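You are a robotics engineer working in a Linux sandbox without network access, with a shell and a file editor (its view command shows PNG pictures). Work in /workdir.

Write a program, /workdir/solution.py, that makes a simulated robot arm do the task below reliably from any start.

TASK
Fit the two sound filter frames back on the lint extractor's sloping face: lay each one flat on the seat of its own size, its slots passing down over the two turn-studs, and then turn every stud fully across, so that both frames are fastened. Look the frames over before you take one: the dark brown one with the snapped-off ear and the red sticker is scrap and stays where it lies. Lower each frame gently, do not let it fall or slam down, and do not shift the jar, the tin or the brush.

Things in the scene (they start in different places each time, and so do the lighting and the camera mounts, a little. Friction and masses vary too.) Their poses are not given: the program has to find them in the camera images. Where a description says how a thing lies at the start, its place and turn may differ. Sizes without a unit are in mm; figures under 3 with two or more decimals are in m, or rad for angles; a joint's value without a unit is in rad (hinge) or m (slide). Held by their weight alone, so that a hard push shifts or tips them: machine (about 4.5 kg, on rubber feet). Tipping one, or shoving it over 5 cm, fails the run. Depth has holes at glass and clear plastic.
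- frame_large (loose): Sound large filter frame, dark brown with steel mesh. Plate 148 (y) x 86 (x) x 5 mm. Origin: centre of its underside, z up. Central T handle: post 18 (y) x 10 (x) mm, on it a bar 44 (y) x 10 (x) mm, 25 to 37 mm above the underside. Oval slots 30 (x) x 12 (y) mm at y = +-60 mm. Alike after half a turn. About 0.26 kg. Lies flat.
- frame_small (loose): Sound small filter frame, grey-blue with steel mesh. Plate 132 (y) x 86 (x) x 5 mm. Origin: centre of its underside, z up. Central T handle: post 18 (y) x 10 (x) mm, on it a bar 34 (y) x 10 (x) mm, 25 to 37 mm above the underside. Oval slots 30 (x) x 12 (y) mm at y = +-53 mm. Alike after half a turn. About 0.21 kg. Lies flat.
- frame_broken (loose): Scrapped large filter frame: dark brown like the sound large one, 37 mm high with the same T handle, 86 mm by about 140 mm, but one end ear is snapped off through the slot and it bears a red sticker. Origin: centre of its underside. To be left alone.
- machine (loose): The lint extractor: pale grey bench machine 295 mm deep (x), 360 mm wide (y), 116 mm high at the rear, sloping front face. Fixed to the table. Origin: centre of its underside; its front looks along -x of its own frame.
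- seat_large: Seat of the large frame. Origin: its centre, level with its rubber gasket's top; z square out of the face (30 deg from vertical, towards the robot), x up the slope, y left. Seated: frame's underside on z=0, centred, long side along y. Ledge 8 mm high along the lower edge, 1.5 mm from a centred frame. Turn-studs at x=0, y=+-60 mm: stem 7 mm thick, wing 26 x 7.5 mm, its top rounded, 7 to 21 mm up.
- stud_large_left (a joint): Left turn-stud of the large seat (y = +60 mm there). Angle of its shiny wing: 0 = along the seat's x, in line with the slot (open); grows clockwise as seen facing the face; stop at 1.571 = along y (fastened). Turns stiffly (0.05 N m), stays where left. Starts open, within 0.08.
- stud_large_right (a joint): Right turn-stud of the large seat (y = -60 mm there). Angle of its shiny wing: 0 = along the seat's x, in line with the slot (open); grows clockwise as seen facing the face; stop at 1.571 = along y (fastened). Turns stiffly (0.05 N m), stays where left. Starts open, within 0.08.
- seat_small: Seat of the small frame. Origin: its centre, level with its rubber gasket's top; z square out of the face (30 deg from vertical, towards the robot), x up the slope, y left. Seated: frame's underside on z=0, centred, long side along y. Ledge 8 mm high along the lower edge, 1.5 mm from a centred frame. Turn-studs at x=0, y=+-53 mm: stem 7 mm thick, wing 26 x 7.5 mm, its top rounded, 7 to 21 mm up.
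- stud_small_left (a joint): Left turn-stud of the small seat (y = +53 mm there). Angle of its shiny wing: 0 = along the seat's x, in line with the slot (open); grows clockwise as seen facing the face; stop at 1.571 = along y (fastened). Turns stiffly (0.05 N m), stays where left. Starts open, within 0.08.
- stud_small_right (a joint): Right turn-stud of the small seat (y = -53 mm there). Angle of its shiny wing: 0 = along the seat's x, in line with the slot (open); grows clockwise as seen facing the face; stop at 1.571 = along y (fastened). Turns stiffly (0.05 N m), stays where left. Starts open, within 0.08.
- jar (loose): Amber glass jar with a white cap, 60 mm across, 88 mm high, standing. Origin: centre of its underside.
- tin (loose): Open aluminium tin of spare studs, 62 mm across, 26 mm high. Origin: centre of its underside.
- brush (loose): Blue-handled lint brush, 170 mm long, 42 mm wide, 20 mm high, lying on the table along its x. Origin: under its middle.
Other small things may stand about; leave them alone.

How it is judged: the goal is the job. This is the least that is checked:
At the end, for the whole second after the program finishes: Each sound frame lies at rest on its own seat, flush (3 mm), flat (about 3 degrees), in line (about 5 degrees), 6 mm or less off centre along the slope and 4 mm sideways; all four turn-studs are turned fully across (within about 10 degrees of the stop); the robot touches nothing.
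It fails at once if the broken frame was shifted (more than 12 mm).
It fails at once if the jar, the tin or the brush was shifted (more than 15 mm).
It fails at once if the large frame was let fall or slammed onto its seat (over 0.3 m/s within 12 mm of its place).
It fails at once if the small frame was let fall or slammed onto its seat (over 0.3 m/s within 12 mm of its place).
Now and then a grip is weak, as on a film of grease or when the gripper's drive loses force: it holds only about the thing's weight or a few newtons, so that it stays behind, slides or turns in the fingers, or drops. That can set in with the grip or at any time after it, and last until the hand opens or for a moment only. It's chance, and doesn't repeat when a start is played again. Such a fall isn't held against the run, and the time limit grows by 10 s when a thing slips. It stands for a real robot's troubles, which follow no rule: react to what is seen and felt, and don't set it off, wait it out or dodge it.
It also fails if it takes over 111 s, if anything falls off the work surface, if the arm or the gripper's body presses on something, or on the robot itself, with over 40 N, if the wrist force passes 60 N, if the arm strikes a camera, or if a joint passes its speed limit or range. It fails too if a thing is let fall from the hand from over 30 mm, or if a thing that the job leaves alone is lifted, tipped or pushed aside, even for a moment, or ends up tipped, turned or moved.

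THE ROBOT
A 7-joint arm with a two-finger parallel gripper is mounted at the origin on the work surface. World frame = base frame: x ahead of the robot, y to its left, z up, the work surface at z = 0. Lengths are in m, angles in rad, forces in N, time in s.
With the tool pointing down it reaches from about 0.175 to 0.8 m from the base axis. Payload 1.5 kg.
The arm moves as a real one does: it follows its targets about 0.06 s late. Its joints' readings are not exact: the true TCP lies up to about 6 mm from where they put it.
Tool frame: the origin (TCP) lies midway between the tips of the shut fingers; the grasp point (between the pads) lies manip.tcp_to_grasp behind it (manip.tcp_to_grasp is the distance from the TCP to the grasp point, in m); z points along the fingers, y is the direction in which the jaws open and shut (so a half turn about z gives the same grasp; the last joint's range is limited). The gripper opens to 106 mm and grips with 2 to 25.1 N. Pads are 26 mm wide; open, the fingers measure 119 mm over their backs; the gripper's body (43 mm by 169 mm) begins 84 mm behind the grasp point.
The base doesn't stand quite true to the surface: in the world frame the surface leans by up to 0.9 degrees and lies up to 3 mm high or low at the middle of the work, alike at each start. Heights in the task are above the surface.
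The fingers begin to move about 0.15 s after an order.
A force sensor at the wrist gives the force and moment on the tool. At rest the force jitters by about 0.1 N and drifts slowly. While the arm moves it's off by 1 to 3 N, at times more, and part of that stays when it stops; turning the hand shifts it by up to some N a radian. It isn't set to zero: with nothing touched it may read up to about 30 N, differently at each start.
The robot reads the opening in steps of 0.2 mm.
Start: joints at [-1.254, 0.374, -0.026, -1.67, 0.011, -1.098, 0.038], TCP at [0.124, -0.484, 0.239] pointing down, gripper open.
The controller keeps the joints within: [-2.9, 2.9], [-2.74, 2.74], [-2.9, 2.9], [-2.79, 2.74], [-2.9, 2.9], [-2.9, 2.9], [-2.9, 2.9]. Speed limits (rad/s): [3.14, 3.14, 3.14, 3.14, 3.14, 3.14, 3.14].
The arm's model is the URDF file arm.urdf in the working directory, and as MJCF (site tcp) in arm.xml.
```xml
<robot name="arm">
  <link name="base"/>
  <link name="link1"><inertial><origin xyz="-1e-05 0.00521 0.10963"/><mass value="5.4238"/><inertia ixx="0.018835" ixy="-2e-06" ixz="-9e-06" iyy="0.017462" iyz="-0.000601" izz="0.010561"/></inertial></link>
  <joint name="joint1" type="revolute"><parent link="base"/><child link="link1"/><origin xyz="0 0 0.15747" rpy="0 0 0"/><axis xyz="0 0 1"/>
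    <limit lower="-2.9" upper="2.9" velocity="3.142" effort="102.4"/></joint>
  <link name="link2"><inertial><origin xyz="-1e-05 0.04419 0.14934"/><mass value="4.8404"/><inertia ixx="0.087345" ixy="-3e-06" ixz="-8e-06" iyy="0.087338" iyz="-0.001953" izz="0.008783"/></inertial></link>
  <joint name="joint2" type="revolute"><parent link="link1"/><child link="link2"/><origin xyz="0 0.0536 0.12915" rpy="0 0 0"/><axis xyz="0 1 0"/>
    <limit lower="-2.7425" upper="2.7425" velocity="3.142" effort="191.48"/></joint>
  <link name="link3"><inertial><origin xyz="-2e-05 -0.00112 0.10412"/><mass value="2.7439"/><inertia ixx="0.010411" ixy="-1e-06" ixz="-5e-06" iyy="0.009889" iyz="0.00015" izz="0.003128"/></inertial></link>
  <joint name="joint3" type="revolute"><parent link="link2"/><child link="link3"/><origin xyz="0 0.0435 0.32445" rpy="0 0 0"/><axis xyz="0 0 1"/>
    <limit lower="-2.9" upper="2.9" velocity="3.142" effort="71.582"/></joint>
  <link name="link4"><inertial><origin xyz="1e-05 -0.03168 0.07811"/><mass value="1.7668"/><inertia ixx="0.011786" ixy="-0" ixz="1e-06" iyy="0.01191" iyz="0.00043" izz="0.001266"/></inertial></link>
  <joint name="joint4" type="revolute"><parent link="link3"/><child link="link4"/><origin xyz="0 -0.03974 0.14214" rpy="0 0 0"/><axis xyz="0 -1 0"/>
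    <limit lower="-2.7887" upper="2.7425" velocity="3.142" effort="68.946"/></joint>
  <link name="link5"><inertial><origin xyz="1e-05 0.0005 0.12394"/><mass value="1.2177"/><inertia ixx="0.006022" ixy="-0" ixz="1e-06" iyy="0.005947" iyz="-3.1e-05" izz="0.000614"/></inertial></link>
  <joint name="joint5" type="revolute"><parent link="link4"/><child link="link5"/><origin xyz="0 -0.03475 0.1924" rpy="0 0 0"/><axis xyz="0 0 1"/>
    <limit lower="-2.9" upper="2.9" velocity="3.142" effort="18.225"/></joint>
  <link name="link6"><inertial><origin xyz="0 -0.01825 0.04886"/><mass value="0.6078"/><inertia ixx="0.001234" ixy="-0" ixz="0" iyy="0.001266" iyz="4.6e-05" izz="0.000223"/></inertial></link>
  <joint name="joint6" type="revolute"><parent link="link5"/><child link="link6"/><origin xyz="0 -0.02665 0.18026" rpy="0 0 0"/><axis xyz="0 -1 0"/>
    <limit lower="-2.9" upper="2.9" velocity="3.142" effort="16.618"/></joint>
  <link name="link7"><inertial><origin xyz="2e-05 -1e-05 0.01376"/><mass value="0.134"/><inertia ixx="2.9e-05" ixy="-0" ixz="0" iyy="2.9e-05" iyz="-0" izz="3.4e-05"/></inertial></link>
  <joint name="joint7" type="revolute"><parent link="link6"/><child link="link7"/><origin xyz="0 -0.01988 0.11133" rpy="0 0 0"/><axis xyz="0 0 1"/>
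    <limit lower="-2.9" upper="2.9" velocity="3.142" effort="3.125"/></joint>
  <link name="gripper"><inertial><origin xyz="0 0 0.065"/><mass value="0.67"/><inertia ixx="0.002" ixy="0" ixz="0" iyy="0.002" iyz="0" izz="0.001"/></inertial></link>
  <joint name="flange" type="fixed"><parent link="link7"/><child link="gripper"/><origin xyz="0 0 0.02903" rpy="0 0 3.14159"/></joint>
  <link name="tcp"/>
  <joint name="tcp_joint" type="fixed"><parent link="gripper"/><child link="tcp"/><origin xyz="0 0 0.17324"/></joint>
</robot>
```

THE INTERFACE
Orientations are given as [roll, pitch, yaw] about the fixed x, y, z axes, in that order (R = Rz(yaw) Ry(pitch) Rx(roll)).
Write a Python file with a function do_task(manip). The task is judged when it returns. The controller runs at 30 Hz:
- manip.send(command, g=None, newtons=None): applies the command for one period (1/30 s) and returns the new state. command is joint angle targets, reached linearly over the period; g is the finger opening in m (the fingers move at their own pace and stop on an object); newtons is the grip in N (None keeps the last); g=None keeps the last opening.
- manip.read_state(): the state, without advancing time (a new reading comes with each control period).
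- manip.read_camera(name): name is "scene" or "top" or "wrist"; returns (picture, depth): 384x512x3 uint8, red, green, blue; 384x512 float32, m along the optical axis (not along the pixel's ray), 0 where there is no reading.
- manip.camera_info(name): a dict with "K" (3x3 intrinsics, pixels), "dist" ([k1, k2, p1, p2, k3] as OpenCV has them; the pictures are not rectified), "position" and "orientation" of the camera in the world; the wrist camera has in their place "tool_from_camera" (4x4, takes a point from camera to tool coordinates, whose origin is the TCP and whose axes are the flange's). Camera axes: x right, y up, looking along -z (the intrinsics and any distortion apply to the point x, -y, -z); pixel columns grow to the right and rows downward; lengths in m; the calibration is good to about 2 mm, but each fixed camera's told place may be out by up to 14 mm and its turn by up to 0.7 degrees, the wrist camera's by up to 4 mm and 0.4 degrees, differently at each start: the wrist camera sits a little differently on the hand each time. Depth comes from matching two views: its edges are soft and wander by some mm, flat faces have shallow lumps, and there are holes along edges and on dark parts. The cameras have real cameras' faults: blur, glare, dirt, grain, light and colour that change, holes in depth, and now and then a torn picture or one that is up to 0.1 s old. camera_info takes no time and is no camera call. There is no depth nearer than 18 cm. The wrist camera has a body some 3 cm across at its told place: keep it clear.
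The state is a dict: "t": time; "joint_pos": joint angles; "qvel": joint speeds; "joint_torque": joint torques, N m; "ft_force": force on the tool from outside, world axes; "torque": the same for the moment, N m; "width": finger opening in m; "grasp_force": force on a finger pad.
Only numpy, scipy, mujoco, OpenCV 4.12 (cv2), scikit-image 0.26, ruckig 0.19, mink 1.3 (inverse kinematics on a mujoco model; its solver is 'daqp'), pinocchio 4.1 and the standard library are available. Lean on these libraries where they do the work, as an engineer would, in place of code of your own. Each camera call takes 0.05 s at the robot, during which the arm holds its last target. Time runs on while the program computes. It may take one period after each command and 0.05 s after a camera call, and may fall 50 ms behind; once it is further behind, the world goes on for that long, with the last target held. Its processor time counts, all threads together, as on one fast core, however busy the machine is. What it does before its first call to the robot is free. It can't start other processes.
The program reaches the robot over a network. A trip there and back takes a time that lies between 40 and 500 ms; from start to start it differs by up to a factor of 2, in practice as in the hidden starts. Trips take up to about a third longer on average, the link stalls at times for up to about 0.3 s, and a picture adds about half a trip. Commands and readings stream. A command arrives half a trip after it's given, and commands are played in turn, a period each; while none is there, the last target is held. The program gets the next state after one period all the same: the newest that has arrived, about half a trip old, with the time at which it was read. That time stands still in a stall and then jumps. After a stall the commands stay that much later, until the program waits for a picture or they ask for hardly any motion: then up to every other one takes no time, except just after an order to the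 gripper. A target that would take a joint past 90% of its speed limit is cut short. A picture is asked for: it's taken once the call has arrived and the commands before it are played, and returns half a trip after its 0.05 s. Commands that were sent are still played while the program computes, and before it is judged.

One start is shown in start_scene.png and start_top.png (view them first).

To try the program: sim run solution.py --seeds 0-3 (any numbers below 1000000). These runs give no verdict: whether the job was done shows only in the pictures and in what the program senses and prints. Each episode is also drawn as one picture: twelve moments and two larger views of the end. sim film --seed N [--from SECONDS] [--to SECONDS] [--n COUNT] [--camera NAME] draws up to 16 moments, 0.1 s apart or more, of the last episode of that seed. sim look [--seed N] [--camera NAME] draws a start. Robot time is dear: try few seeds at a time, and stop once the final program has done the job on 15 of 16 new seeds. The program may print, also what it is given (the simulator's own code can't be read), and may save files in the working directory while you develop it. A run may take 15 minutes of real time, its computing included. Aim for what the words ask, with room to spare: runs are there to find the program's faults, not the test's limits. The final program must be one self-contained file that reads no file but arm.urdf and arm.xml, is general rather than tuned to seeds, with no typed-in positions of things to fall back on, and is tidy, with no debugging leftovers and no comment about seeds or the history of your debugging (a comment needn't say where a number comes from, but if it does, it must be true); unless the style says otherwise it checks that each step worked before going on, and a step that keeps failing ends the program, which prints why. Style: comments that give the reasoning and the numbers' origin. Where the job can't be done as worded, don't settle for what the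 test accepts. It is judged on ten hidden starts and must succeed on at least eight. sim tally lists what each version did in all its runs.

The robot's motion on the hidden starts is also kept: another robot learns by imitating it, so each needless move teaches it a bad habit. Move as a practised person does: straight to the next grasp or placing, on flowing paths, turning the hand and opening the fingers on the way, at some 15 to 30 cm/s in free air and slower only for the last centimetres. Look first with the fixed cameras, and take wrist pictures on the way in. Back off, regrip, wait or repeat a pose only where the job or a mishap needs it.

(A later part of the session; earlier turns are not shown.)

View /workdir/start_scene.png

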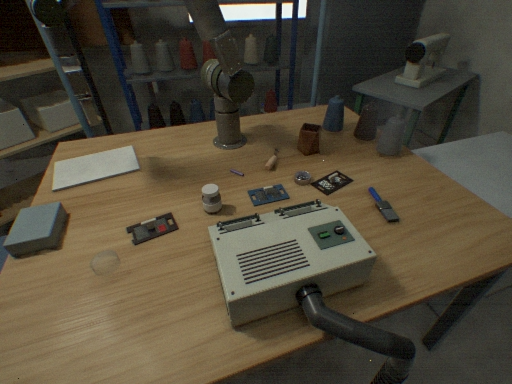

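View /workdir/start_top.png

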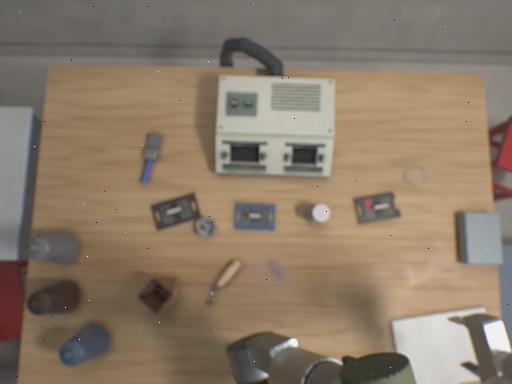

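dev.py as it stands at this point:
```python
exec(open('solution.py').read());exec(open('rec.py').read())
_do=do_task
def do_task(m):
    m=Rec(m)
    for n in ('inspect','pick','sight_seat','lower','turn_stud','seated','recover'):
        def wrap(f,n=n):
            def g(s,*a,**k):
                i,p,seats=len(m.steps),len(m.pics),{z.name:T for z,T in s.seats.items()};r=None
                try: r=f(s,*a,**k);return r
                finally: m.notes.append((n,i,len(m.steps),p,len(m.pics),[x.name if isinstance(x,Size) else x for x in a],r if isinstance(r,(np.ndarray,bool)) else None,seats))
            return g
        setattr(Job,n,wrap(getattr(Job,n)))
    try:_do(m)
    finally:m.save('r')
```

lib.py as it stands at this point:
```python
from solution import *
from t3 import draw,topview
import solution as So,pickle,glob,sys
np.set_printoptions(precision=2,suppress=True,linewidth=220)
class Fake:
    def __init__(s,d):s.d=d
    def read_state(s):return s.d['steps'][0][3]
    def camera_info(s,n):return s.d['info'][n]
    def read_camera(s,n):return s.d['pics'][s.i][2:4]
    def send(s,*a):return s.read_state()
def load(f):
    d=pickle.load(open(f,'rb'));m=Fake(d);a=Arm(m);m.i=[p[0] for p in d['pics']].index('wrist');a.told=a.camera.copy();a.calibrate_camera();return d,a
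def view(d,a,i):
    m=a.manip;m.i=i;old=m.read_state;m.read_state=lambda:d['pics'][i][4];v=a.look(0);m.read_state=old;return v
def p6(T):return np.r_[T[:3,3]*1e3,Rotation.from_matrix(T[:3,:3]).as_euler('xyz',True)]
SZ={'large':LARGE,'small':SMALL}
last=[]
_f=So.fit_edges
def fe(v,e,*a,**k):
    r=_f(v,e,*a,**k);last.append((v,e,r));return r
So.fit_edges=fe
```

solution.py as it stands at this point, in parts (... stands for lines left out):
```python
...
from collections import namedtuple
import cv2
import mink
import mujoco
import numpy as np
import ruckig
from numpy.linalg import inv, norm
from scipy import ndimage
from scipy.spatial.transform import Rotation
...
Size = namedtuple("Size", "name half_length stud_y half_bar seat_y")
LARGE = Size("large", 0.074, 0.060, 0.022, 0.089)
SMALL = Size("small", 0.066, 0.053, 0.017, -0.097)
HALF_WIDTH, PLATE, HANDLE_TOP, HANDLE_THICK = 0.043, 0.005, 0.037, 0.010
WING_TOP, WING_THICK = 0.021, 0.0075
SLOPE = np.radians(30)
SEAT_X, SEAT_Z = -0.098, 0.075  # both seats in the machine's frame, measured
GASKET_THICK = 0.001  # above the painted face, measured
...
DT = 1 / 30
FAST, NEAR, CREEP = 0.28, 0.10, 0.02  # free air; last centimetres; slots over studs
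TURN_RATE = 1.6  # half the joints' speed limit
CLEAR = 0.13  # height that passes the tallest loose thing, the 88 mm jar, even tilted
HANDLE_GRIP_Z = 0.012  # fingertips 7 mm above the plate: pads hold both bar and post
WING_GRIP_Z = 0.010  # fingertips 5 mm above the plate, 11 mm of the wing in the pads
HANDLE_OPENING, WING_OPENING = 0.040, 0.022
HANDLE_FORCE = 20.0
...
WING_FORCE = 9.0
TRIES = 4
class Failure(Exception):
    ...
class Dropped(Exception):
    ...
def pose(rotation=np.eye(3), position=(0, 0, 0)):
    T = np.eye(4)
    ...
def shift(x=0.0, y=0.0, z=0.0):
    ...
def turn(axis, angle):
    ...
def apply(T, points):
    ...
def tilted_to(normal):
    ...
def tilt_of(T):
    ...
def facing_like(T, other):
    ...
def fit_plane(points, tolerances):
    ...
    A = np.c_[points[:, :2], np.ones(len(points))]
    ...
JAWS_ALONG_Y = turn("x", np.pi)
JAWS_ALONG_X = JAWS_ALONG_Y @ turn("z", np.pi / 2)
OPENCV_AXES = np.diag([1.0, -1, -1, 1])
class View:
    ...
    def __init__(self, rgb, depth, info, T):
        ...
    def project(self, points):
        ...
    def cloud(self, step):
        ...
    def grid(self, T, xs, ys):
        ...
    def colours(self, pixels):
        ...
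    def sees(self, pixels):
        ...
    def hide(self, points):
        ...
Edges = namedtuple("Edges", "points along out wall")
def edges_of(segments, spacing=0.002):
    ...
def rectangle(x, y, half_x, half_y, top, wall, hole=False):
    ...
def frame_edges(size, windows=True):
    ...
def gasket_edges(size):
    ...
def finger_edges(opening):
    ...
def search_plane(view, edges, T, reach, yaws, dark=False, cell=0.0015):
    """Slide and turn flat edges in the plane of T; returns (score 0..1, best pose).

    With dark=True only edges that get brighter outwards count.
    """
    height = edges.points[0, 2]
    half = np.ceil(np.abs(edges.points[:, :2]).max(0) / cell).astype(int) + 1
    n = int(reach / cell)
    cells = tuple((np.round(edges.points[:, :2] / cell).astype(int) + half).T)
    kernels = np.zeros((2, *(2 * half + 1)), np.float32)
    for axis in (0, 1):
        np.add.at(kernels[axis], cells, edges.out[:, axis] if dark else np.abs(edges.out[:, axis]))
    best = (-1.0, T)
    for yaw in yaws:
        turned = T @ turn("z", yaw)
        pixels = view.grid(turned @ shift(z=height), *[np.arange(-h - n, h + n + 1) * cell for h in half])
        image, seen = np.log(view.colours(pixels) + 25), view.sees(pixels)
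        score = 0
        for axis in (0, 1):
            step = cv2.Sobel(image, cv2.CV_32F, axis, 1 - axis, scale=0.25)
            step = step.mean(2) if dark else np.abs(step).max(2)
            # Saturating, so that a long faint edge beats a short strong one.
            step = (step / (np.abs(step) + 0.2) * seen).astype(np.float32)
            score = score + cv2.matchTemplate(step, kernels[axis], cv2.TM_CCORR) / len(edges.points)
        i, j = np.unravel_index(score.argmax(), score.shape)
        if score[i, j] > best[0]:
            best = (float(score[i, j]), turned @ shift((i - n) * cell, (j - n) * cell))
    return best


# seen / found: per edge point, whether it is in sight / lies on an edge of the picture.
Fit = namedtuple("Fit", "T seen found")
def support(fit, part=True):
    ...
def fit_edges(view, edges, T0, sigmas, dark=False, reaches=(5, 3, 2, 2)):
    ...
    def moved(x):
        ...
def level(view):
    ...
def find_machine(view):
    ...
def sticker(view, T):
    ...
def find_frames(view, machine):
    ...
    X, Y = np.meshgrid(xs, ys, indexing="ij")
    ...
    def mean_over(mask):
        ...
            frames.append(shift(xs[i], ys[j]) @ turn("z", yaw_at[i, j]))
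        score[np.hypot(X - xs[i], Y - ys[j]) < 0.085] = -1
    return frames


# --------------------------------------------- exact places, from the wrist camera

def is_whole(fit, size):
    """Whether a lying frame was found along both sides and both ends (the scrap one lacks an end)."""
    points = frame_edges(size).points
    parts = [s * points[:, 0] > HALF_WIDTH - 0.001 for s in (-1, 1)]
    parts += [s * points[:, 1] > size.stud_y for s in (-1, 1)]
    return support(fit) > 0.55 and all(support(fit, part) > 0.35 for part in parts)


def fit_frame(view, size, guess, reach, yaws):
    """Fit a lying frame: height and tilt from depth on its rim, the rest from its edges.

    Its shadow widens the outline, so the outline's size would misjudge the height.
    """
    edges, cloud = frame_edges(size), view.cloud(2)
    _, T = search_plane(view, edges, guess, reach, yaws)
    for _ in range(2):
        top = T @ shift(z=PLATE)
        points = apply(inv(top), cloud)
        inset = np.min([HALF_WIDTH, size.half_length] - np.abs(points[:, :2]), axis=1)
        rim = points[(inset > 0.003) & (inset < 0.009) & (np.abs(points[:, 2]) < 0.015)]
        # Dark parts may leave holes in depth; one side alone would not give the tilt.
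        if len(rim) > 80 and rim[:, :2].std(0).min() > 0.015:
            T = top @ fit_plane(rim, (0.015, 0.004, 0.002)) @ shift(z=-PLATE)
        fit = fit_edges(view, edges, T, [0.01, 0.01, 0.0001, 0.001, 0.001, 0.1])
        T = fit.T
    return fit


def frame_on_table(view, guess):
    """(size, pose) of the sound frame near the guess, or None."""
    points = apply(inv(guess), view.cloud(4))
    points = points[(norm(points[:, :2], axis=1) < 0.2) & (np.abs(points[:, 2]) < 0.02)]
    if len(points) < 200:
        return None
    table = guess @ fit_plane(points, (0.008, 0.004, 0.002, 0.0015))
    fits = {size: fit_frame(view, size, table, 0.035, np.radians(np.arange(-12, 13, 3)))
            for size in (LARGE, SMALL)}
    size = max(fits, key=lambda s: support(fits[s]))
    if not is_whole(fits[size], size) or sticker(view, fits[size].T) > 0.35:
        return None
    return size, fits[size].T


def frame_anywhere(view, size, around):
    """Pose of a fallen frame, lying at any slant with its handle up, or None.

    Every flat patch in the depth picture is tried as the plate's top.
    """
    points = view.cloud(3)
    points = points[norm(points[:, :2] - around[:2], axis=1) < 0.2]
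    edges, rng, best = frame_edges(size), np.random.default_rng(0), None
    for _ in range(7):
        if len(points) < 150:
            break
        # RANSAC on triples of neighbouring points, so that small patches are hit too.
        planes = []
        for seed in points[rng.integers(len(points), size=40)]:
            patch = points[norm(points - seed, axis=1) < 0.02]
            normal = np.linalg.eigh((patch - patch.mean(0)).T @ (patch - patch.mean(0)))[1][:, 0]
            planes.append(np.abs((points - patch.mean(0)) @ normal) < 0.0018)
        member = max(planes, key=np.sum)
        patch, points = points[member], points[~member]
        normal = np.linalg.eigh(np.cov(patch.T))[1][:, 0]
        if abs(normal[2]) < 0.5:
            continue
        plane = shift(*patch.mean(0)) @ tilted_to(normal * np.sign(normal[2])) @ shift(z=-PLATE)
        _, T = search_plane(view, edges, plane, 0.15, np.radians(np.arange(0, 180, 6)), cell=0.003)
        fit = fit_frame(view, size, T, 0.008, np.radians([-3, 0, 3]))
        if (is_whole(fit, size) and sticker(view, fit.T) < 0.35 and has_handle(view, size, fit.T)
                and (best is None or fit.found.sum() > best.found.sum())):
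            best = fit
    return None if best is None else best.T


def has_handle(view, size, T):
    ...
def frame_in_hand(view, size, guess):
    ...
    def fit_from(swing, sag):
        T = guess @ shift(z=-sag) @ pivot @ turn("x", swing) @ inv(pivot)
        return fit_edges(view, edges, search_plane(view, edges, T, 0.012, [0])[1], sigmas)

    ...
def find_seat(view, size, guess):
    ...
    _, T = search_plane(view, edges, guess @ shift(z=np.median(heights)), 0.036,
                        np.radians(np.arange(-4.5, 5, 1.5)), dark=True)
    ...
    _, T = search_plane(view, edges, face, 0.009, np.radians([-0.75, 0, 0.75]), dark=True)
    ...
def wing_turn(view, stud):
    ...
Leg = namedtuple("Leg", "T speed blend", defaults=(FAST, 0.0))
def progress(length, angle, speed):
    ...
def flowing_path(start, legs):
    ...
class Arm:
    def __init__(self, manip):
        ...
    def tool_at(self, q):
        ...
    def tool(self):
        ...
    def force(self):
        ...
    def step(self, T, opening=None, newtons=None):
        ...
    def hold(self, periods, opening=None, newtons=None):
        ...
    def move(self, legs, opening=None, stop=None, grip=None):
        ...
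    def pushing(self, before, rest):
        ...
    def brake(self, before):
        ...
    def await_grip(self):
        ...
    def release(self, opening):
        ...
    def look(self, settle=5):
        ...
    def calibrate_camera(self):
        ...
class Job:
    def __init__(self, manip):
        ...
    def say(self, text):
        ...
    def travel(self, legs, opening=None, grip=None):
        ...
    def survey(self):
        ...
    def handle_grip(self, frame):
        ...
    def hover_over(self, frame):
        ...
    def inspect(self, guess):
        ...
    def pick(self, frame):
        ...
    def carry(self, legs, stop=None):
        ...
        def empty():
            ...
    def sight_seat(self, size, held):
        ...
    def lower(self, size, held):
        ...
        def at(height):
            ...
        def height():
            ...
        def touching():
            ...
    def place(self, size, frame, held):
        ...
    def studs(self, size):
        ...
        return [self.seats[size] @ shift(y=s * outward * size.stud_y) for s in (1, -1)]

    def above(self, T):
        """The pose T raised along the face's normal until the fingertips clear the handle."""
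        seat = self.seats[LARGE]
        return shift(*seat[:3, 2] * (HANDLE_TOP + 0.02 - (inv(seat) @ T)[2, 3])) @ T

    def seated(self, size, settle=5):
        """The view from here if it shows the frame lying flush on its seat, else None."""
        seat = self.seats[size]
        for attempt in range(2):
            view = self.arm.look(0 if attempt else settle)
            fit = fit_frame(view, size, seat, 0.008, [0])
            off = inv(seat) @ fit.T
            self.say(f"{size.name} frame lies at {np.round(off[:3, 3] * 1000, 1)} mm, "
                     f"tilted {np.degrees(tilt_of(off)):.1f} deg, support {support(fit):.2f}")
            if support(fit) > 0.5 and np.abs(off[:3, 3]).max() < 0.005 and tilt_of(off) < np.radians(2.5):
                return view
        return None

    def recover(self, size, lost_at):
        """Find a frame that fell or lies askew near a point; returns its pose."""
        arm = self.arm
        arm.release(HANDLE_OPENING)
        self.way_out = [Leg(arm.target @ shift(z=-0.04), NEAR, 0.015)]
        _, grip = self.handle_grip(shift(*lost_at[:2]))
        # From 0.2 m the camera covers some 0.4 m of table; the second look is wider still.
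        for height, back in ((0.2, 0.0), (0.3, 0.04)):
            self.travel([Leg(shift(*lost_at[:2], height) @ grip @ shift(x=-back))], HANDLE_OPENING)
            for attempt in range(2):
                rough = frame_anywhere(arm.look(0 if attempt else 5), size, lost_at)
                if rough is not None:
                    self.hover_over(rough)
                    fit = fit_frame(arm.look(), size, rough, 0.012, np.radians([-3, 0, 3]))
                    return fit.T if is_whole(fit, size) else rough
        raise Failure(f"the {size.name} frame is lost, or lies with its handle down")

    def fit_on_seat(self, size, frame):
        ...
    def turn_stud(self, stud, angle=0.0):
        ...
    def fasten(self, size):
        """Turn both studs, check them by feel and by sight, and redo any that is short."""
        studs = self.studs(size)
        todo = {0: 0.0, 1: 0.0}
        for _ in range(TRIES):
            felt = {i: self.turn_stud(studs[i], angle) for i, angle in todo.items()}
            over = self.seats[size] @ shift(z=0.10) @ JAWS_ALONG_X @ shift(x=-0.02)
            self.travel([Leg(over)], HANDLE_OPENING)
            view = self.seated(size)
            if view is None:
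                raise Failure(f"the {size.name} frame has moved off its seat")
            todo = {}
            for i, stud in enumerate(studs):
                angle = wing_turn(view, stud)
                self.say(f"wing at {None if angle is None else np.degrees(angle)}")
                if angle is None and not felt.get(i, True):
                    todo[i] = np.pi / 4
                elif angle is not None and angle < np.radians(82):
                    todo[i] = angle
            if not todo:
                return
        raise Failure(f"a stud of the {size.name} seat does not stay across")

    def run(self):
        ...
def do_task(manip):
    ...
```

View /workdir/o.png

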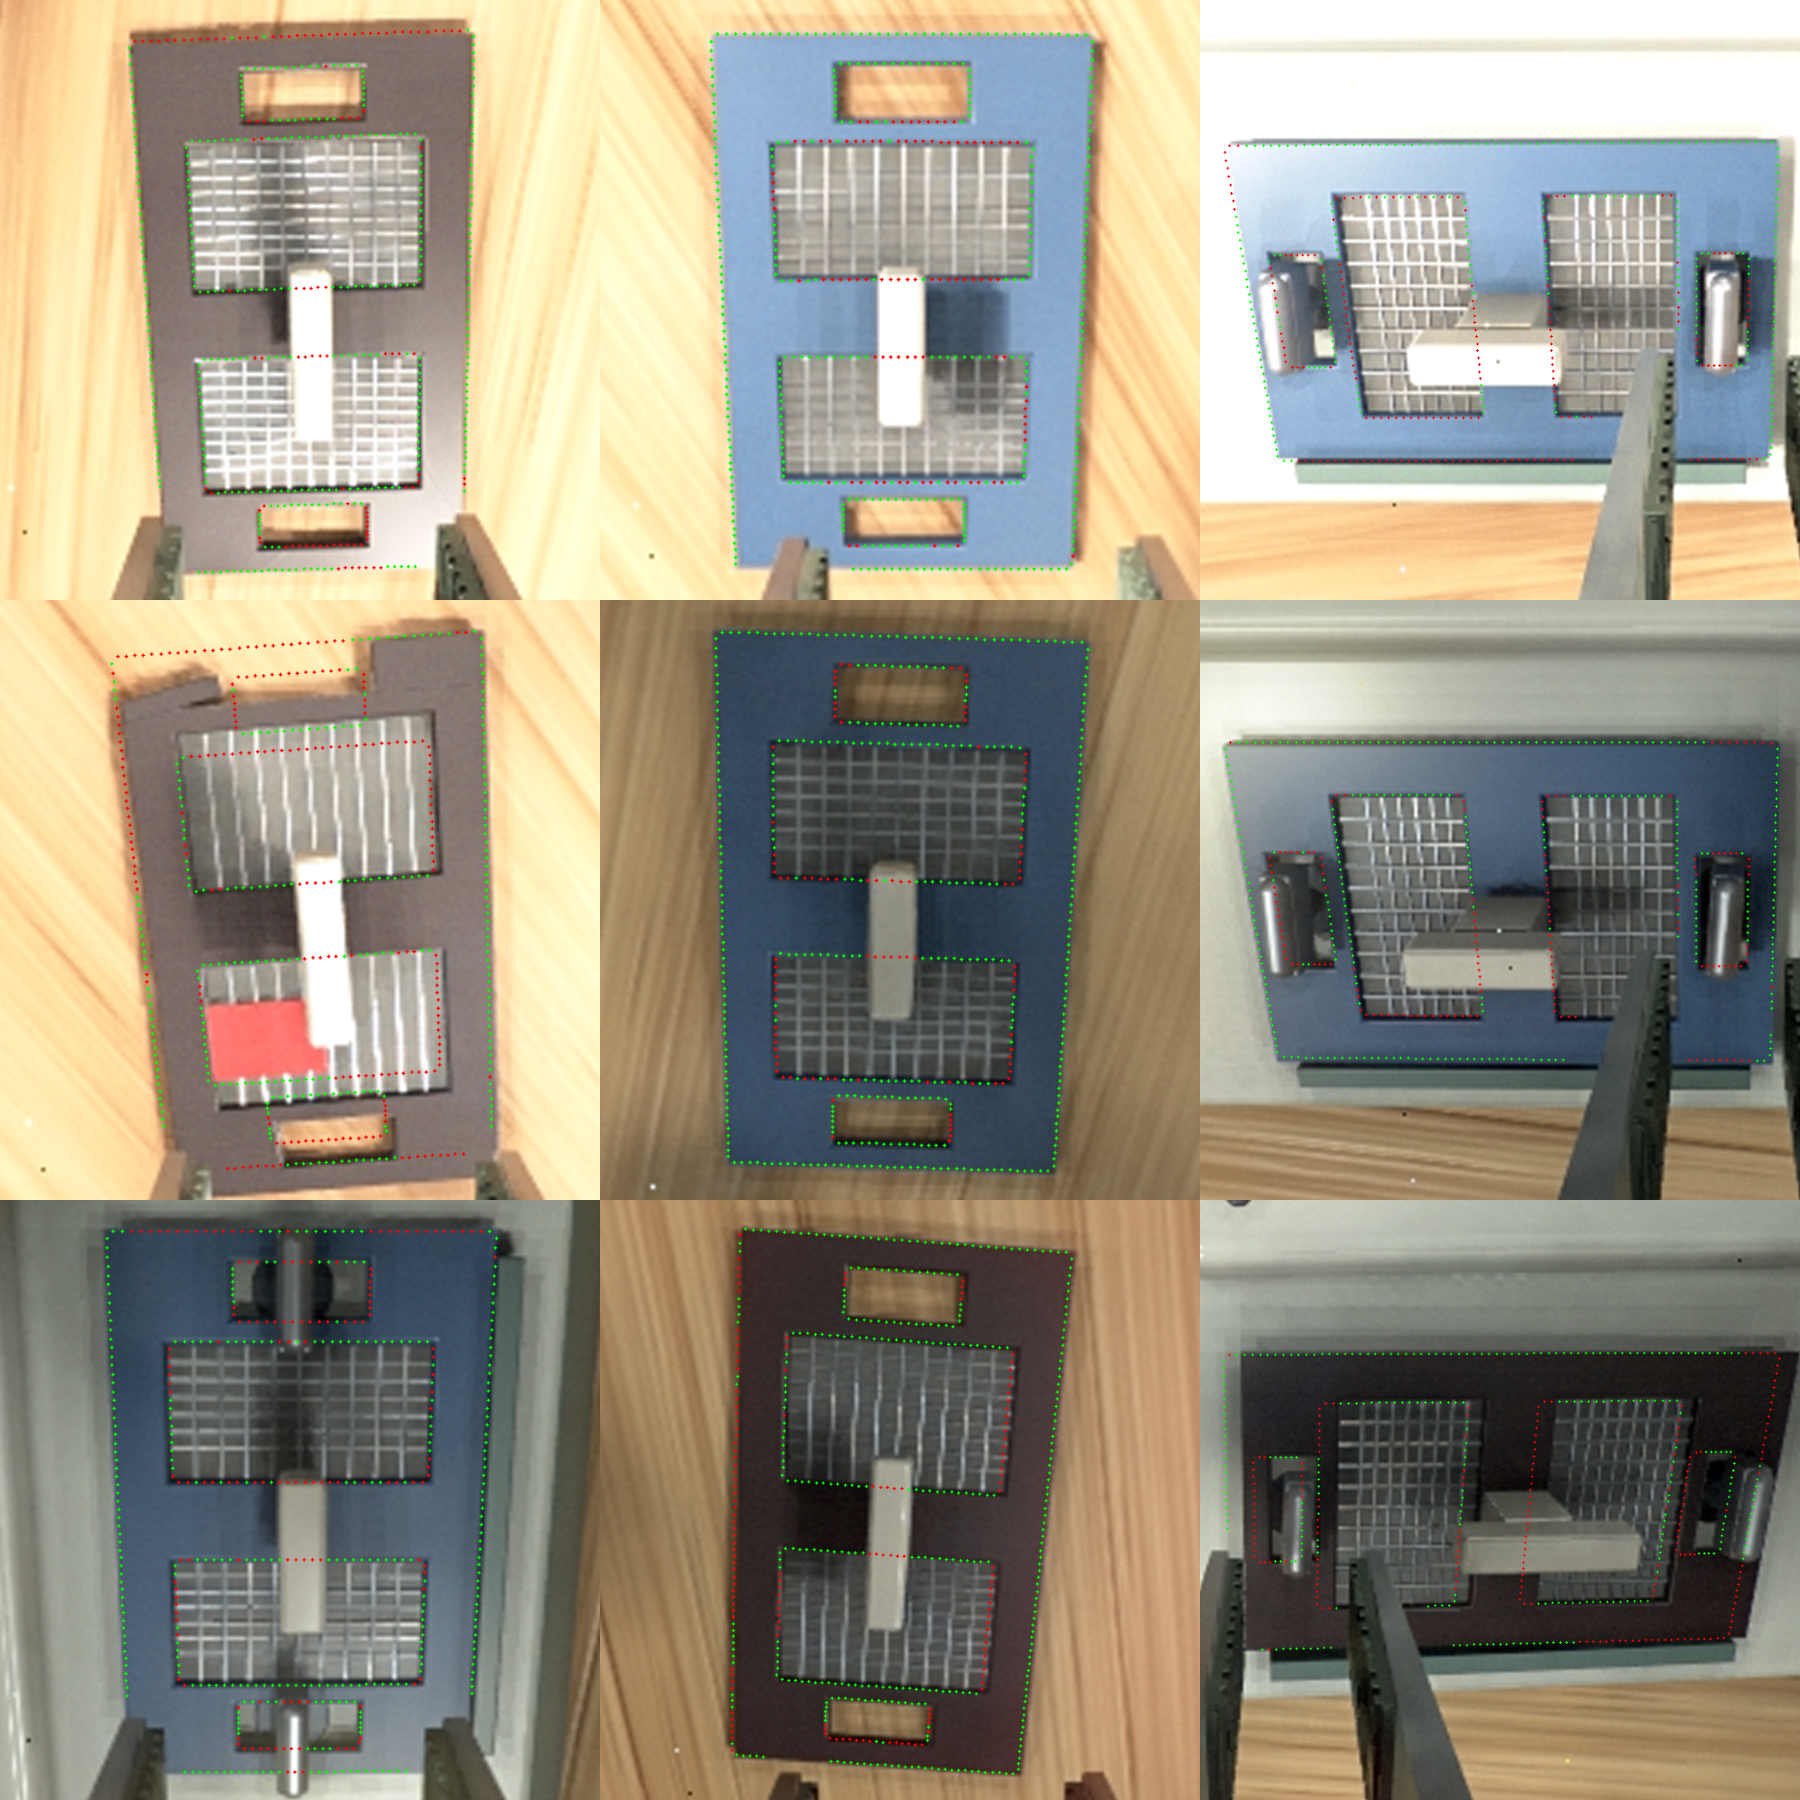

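```bash
cd /workdir; cat > ed.py <<'E'
s=open('solution.py').read()
def rep(a,b):
    global s
    assert s.count(a)>=1,a
    s=s.replace(a,b)
def between(a,b,new):
    global s
    i=s.index(a);j=s.index(b,i);s=s[:i]+new+s[j:]
def done():open('solution.py','w').write(s)
E
python - <<'E'
exec(open('ed.py').read())
between('def is_whole','def fit_frame','''def has_ears(view, size, T):
    """Whether both ends of a frame on the table, beyond the slots, are plate and not wood.

    The scrap frame fails this, and so does a frame of the other size.
    """
    def warmth(xs, y):
        patch = view.colours(view.grid(T @ shift(z=PLATE), xs, y + np.array([-0.001, 0, 0.001]))) + 8
        return np.median(np.log(patch[..., 0] / patch[..., 2]))

    across, rims = np.linspace(-0.012, 0.012, 9), [-0.038, -0.036, 0.036, 0.038]
    wood = np.median([warmth([-0.055, 0.055], y) for y in np.linspace(-0.05, 0.05, 7)])
    return all(abs(warmth(across, s * (size.half_length - 0.004)) - plate) < abs(wood - plate) / 2
               for s in (-1, 1) for plate in [warmth(rims, s * 0.03)])


''')
rep('''    _, T = search_plane(view, edges, guess, reach, yaws)
    for _ in range(2):
        top''','''    T = guess
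    for reach, yaws in ((reach, yaws), (0.006, [0])):
        T = search_plane(view, edges, T, reach, yaws)
        top''')
rep("_, T = search_plane","T = search_plane");rep("0.012, [0])[1]","0.012, [0])")
rep("; returns (score 0..1, best pose).","; returns the best pose.")
rep("    return best\n\n\n# seen","    return best[1]\n\n\n# seen")
rep('''    size = max(fits, key=lambda s: support(fits[s]))
    if not is_whole(fits[size], size) or sticker(view, fits[size].T) > 0.35:
        return None
    return size, fits[size].T
''','''    size = max(fits, key=lambda s: support(fits[s]))
    return (size, fits[size].T) if looks_sound(view, fits[size]) and has_ears(view, size, fits[size].T) else None
''')
rep('''def frame_on_table''','''def looks_sound(view, fit):
    # Measured on the wrist camera: the sticker reads about 0.7, a sound frame at most 0.25.
    return support(fit) > 0.5 and sticker(view, fit.T) < 0.4


def frame_on_table''')
rep('''        if (is_whole(fit, size) and sticker(view, fit.T) < 0.35 and has_handle(view, size, fit.T)
''','''        if (looks_sound(view, fit) and has_handle(view, size, fit.T)
''')
rep("fit.T if is_whole(fit, size) else rough","fit.T if support(fit) > 0.5 else rough")
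between("    def seated(","    def recover(",'''    def seated(self, size):
        """Whether the wrist camera shows the frame lying flush on its seat."""
        seat = self.seats[size]
        for attempt in range(2):
            fit = fit_frame(self.arm.look(0 if attempt else 5), size, seat, 0.008, [0])
            off = inv(seat) @ fit.T
            self.say(f"{size.name} frame lies at {np.round(off[:3, 3] * 1000, 1)} mm, "
                     f"tilted {np.degrees(tilt_of(off)):.1f} deg, support {support(fit):.2f}")
            # Resting on the ledge it would tilt 5 degrees, on a stud more; depth is good to 3 mm.
            if support(fit) > 0.45 and np.abs(off[:3, 3]).max() < 0.006 and tilt_of(off) < np.radians(2.5):
                return True
        return False

''')
rep('''            view = self.seated(size)
            if view is None:
                raise Failure(f"the {size.name} frame has moved off its seat")
''','''            view = self.arm.look(3)
''')
done()
E
python replay.py 34312 31582 | sed 's/np.float64//g' | grep -v sight;  sim run dev.py --seeds 0-3
```

```text
data/r_34312.pkl
2 inspect large ['0.78', '0.57'] 0.09
3 inspect large ['0.79', '0.60'] 0.09
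4 inspect large ['0.79', '0.60'] 0.09
5 inspect small ['0.63', '0.80'] 0.11
7 seated 0.58 [-0.44  0.75  2.31  0.55 -0.26  0.25] [(0.0005230866649210183), (0.04158646875144869)]
8 seated 0.77 [-0.05  0.93  2.01  0.28 -0.59  0.16] [(1.525890399360019), (1.5598911441952013)]
9 inspect None ['0.50', '0.54'] 0.68
10 inspect None ['0.49', '0.52'] 0.69
11 inspect None ['0.49', '0.50'] 0.69
data/r_31582.pkl
2 inspect small ['0.55', '0.80'] 0.11
4 seated 0.67 [-1.65  0.5  -2.32  0.03 -0.47 -0.17] [(0.03684082250110821), (0.0847210028655082)]
5 seated 0.68 [-2.1   1.19 -2.96 -0.01 -0.69 -0.01] [None, (1.5545674928198183)]
6 inspect large ['0.71', '0.52'] 0.21
9 seated 0.70 [-2.18  0.17 -6.28  2.45  0.33 -0.32] [(0.0791612610979376), None]
10 seated 0.72 [-2.39 -0.01 -6.2   2.44  0.27 -0.21] [(0.07774014438628006), None]
seed 0: ran (47.11 s, 0.78 s of it while the program computed)
  peaks (forces smoothed over 0.04 s; joint_speed as a share of its limit): {'wrist_N': 19.46, 'joint_speed': 0.6}
  printed:
     11.1 s  large frame stopped -0.8 mm above its seat
     14.0 s  large frame lies at [-3.4  1.1 -0.5] mm, tilted 0.6 deg, support 0.71
     17.0 s  wing gripped at 7.3 mm, let go at 7.7 mm
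     21.4 s  wing gripped at 7.3 mm, let go at 7.7 mm
     23.0 s  wing at None
     23.0 s  wing at 89.22156889363173
     23.0 s  large frame fastened
     33.6 s  small frame stopped 0.4 mm above its seat
     36.5 s  small frame lies at [-0.8  1.1  1.3] mm, tilted 0.8 deg, support 0.44
     36.8 s  small frame lies at [-0.6  1.   1.4] mm, tilted 0.7 deg, support 0.52
     39.8 s  wing gripped at 7.3 mm, let go at 7.7 mm
     44.2 s  wing gripped at 7.3 mm, let go at 7.7 mm
     45.7 s  wing at 89.68846176407358
     45.7 s  wing at 85.77586320440393
     45.7 s  small frame fastened
    log data/r_34312.pkl
seed 1: ran (44.06 s, 0.84 s of it while the program computed)
  peaks (forces smoothed over 0.04 s; joint_speed as a share of its limit): {'wrist_N': 14.85, 'joint_speed': 0.6}
  printed:
     10.2 s  small frame stopped -0.5 mm above its seat
     13.0 s  small frame lies at [-2.2  0.3 -1.6] mm, tilted 0.1 deg, support 0.57
     15.9 s  wing gripped at 7.5 mm, let go at 7.7 mm
     20.2 s  wing gripped at 7.3 mm, let go at 7.7 mm
     21.6 s  wing at 87.58989735039118
     21.6 s  wing at None
     21.6 s  small frame fastened
     31.1 s  large frame stopped -0.8 mm above its seat
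     33.9 s  large frame lies at [-3.6 -0.5 -2.3] mm, tilted 0.2 deg, support 0.73
     36.7 s  wing gripped at 7.3 mm, let go at 7.7 mm
     41.1 s  wing gripped at 7.5 mm, let go at 7.7 mm
     42.6 s  wing at None
     42.6 s  wing at 89.44858252272886
     42.6 s  large frame fastened
    log data/r_31582.pkl
seed 2: ran (42.78 s, 0.88 s of it while the program computed)
  peaks (forces smoothed over 0.04 s; joint_speed as a share of its limit): {'wrist_N': 12.81, 'joint_speed': 0.59}
  printed:
     10.4 s  small frame stopped -0.7 mm above its seat
     13.1 s  small frame lies at [ 1.3 -0.3  0.7] mm, tilted 0.6 deg, support 0.77
     16.0 s  wing gripped at 7.3 mm, let go at 7.7 mm
     20.4 s  wing gripped at 7.3 mm, let go at 7.7 mm
     21.7 s  wing at 89.48500417559231
     21.7 s  wing at 84.89084557123579
     21.7 s  small frame fastened
     29.8 s  large frame stopped -0.9 mm above its seat
     32.5 s  large frame lies at [-1.4  0.9  0.4] mm, tilted 0.2 deg, support 0.53
     35.4 s  wing gripped at 7.3 mm, let go at 7.7 mm
     39.8 s  wing gripped at 7.3 mm, let go at 7.7 mm
     41.3 s  wing at None
     41.3 s  wing at 89.32574248715879
     41.3 s  large frame fastened
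    log data/r_33435.pkl
seed 3: ran (43.83 s, 0.82 s of it while the program computed)
  peaks (forces smoothed over 0.04 s; joint_speed as a share of its limit): {'wrist_N': 15.89, 'joint_speed': 0.63}
  printed:
     10.8 s  large frame stopped 0.3 mm above its seat
     13.7 s  large frame lies at [-0.3  0.7 -0.4] mm, tilted 0.3 deg, support 0.78
     16.6 s  wing gripped at 7.3 mm, let go at 7.7 mm
     21.1 s  wing gripped at 7.3 mm, let go at 7.7 mm
     22.7 s  wing at None
     22.7 s  wing at 89.57518314216267
     22.7 s  large frame fastened
     30.7 s  small frame stopped -0.6 mm above its seat
     33.6 s  small frame lies at [ 1.  -0.   1.2] mm, tilted 0.0 deg, support 0.77
     36.5 s  wing gripped at 7.5 mm, let go at 7.7 mm
     41.0 s  wing gripped at 7.3 mm, let go at 7.7 mm
     42.4 s  wing at 89.03320025307077
     42.4 s  wing at None
     42.4 s  small frame fastened
    log data/r_34645.pkl
seed 0 drawn, picture: /workdir/pics/film_14_0.png
seed 1 drawn, picture: /workdir/pics/film_14_1.png
seed 2 drawn, picture: /workdir/pics/film_14_2.png
seed 3 drawn, picture: /workdir/pics/film_14_3.png
4 run
```

View /workdir/pics/film_14_0.png

```bash
cd /workdir; cat > ins.py <<'E'
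from lib import *
for f in sys.argv[1:]:
  d,a=load('data/r_%s.pkl'%f)
  for n,i0,i1,p0,p1,args,r,seats in d['notes']:
    if n=='lower':
        S=seats[args[0]];H=args[1];Z=np.array([(inv(S)@a.tool_at(s[3]['joint_pos'])@H)[:3,3] for s in d['steps'][i0:i1+10]])*1e3
        F=np.array([S[:3,:3].T@s[3]['ft_force'] for s in d['steps'][i0:i1+10]]);F-=np.median(F[(Z[:,2]>22)&(Z[:,2]<28)],0)
        k=(Z[:,2]<22)&(Z[:,2]>3);j=np.abs(F[k]).argmax(0)
        print(f,args[0],'in slot maxF',F[k][j,[0,1,2]].round(1),'at z',Z[k,2][j].round(0),'xy@21',Z[k][0,:2],'xy@3',Z[k][-1,:2],'land F',F[:,2].max().round(1),'held',p6(H@shift(z=.012)@JAWS_ALONG_X)[:4])
    if n=='turn_stud':
        F=np.array([s[3]['ft_force'] for s in d['steps'][i0:i1]]);g=np.array([s[3]['grasp_force'] for s in d['steps'][i0:i1]])>5
        k=np.nonzero(g[30:])[0]+30;print('     stud F',norm(F[k]-F[k[0]-4],axis=1).max().round(1),end='\n')
E
python ins.py 34312 31582 33435 34645; python replay.py 34312:3,4,7,8 31582:3,7 33435:8| grep sight
```

View /workdir/o.png

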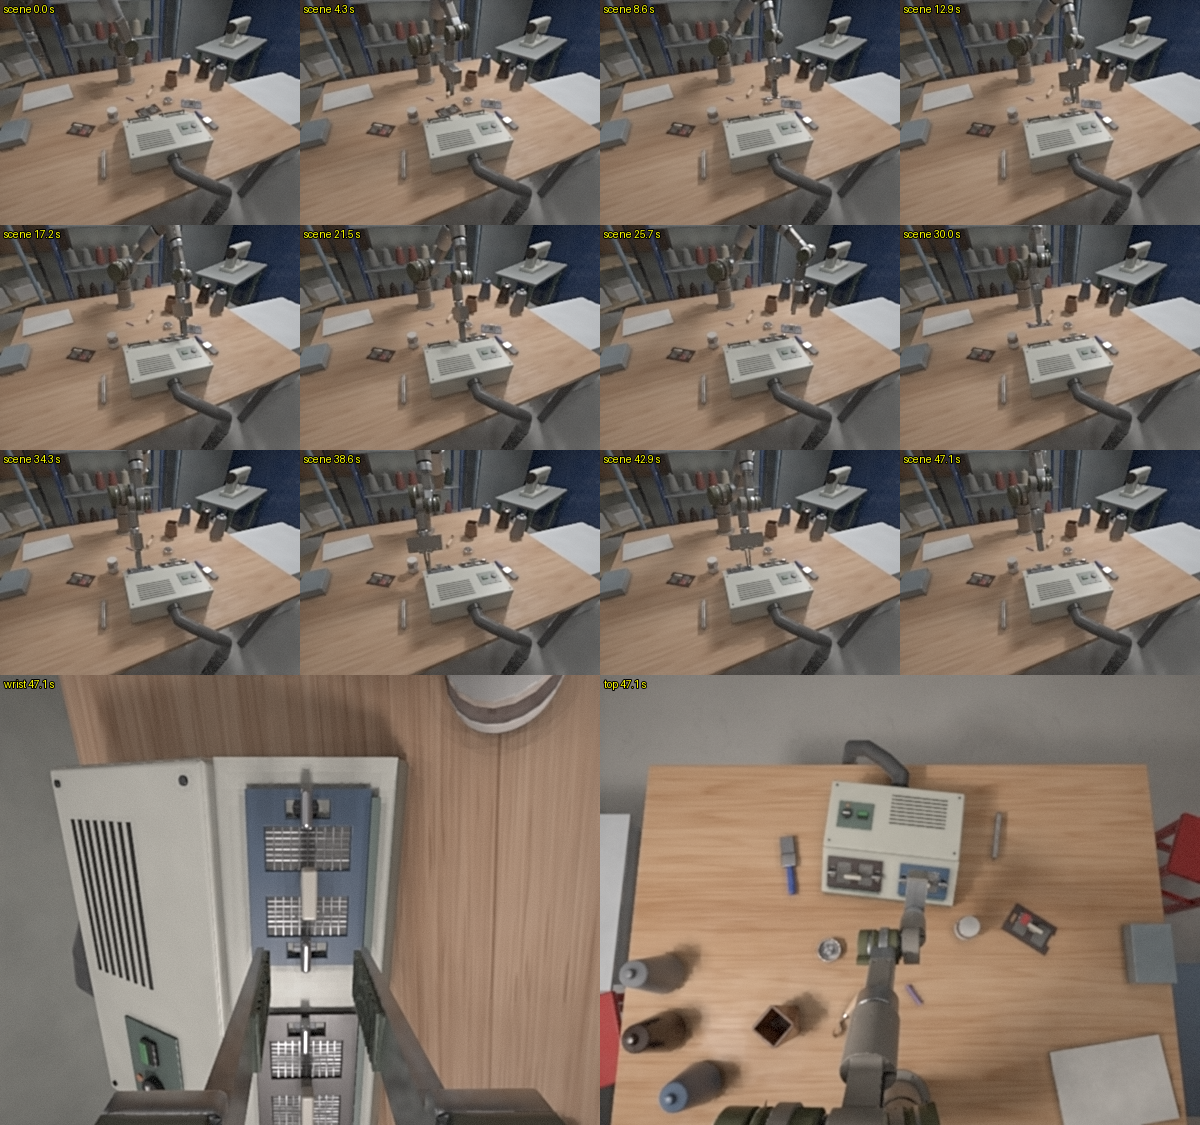

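```text
34312 large in slot maxF [-0.6  0.6 -0.4] at z [ 9. 10. 13.] xy@21 [0.31 0.26] xy@3 [0.25 0.02] land F 21.9 held [-0.29 -0.    0.92  0.16]
     stud F 8.2
     stud F 6.8
34312 small in slot maxF [ 0.8 -0.6 -0.7] at z [ 3. 14. 21.] xy@21 [ 0.33 -0.04] xy@3 [0.28 0.04] land F 20.0 held [-1.39 -0.34  2.17 -0.2 ]
     stud F 8.1
     stud F 7.1
31582 small in slot maxF [0.6 0.4 0.4] at z [13.  5. 19.] xy@21 [ 0.3  -0.03] xy@3 [0.27 0.04] land F 17.0 held [-0.01  0.11 -1.73  0.02]
     stud F 10.9
     stud F 8.9
31582 large in slot maxF [0.8 0.4 0.4] at z [ 5.  5. 18.] xy@21 [0.3  0.21] xy@3 [0.25 0.01] land F 16.3 held [ 1.09  0.22 -1.44  0.38]
     stud F 7.9
     stud F 6.9
33435 small in slot maxF [-0.4  0.4  0.8] at z [ 9. 11.  7.] xy@21 [0.29 0.35] xy@3 [0.27 0.03] land F 14.9 held [-0.02  0.04  1.54 -0.06]
     stud F 7.7
     stud F 6.9
33435 large in slot maxF [ 0.9  0.7 -0.6] at z [13. 17. 15.] xy@21 [0.31 0.28] xy@3 [0.28 0.03] land F 15.5 held [ 0.06  0.04  1.84 -0.17]
     stud F 8.0
     stud F 7.2
34645 large in slot maxF [ 0.6 -0.7 -0.7] at z [16.  6.  3.] xy@21 [0.34 0.21] xy@3 [0.22 0.02] land F 18.4 held [-0.37 -0.26  0.23 -0.59]
     stud F 8.3
     stud F 8.0
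34645 small in slot maxF [1.1 0.6 0.7] at z [10. 16. 22.] xy@21 [0.35 0.04] xy@3 [0.23 0.08] land F 17.6 held [-0.46 -0.29  1.54 -0.22]
     stud F 10.9
     stud F 8.8
3 sight_seat True 0.88 [ 0.04  0.34 -0.92  0.25 -0.16  0.03] True 1.00 [-14.07  -2.32   5.94   1.03   0.02   2.88]
7 sight_seat True 0.88 [-0.39 -1.36 -2.17  0.12  0.2   0.15] True 1.00 [-1.01 -0.72  0.32 -0.37  0.95 -0.14]
3 sight_seat True 0.92 [-0.1   0.01  1.73  0.01 -0.02  0.04] True 1.00 [ 3.04 -9.65 -1.29 -1.14  0.58 -1.45]
7 sight_seat True 0.86 [-0.15 -1.02  1.44  0.35 -0.38  0.01] True 1.00 [-1.7   0.36 -1.55 -0.06 -0.04  0.13]
3 sight_seat True 0.90 [-0.05  0.04 -1.54  0.07  0.06 -0.16] True 1.00 [-8.62 -1.97  4.83  0.79  0.94  2.11]
7 sight_seat True 0.90 [-0.07 -0.02 -1.84  0.17  0.17 -0.16] True 1.00 [-1.95  0.91 -1.07 -0.09 -0.28  0.04]
```

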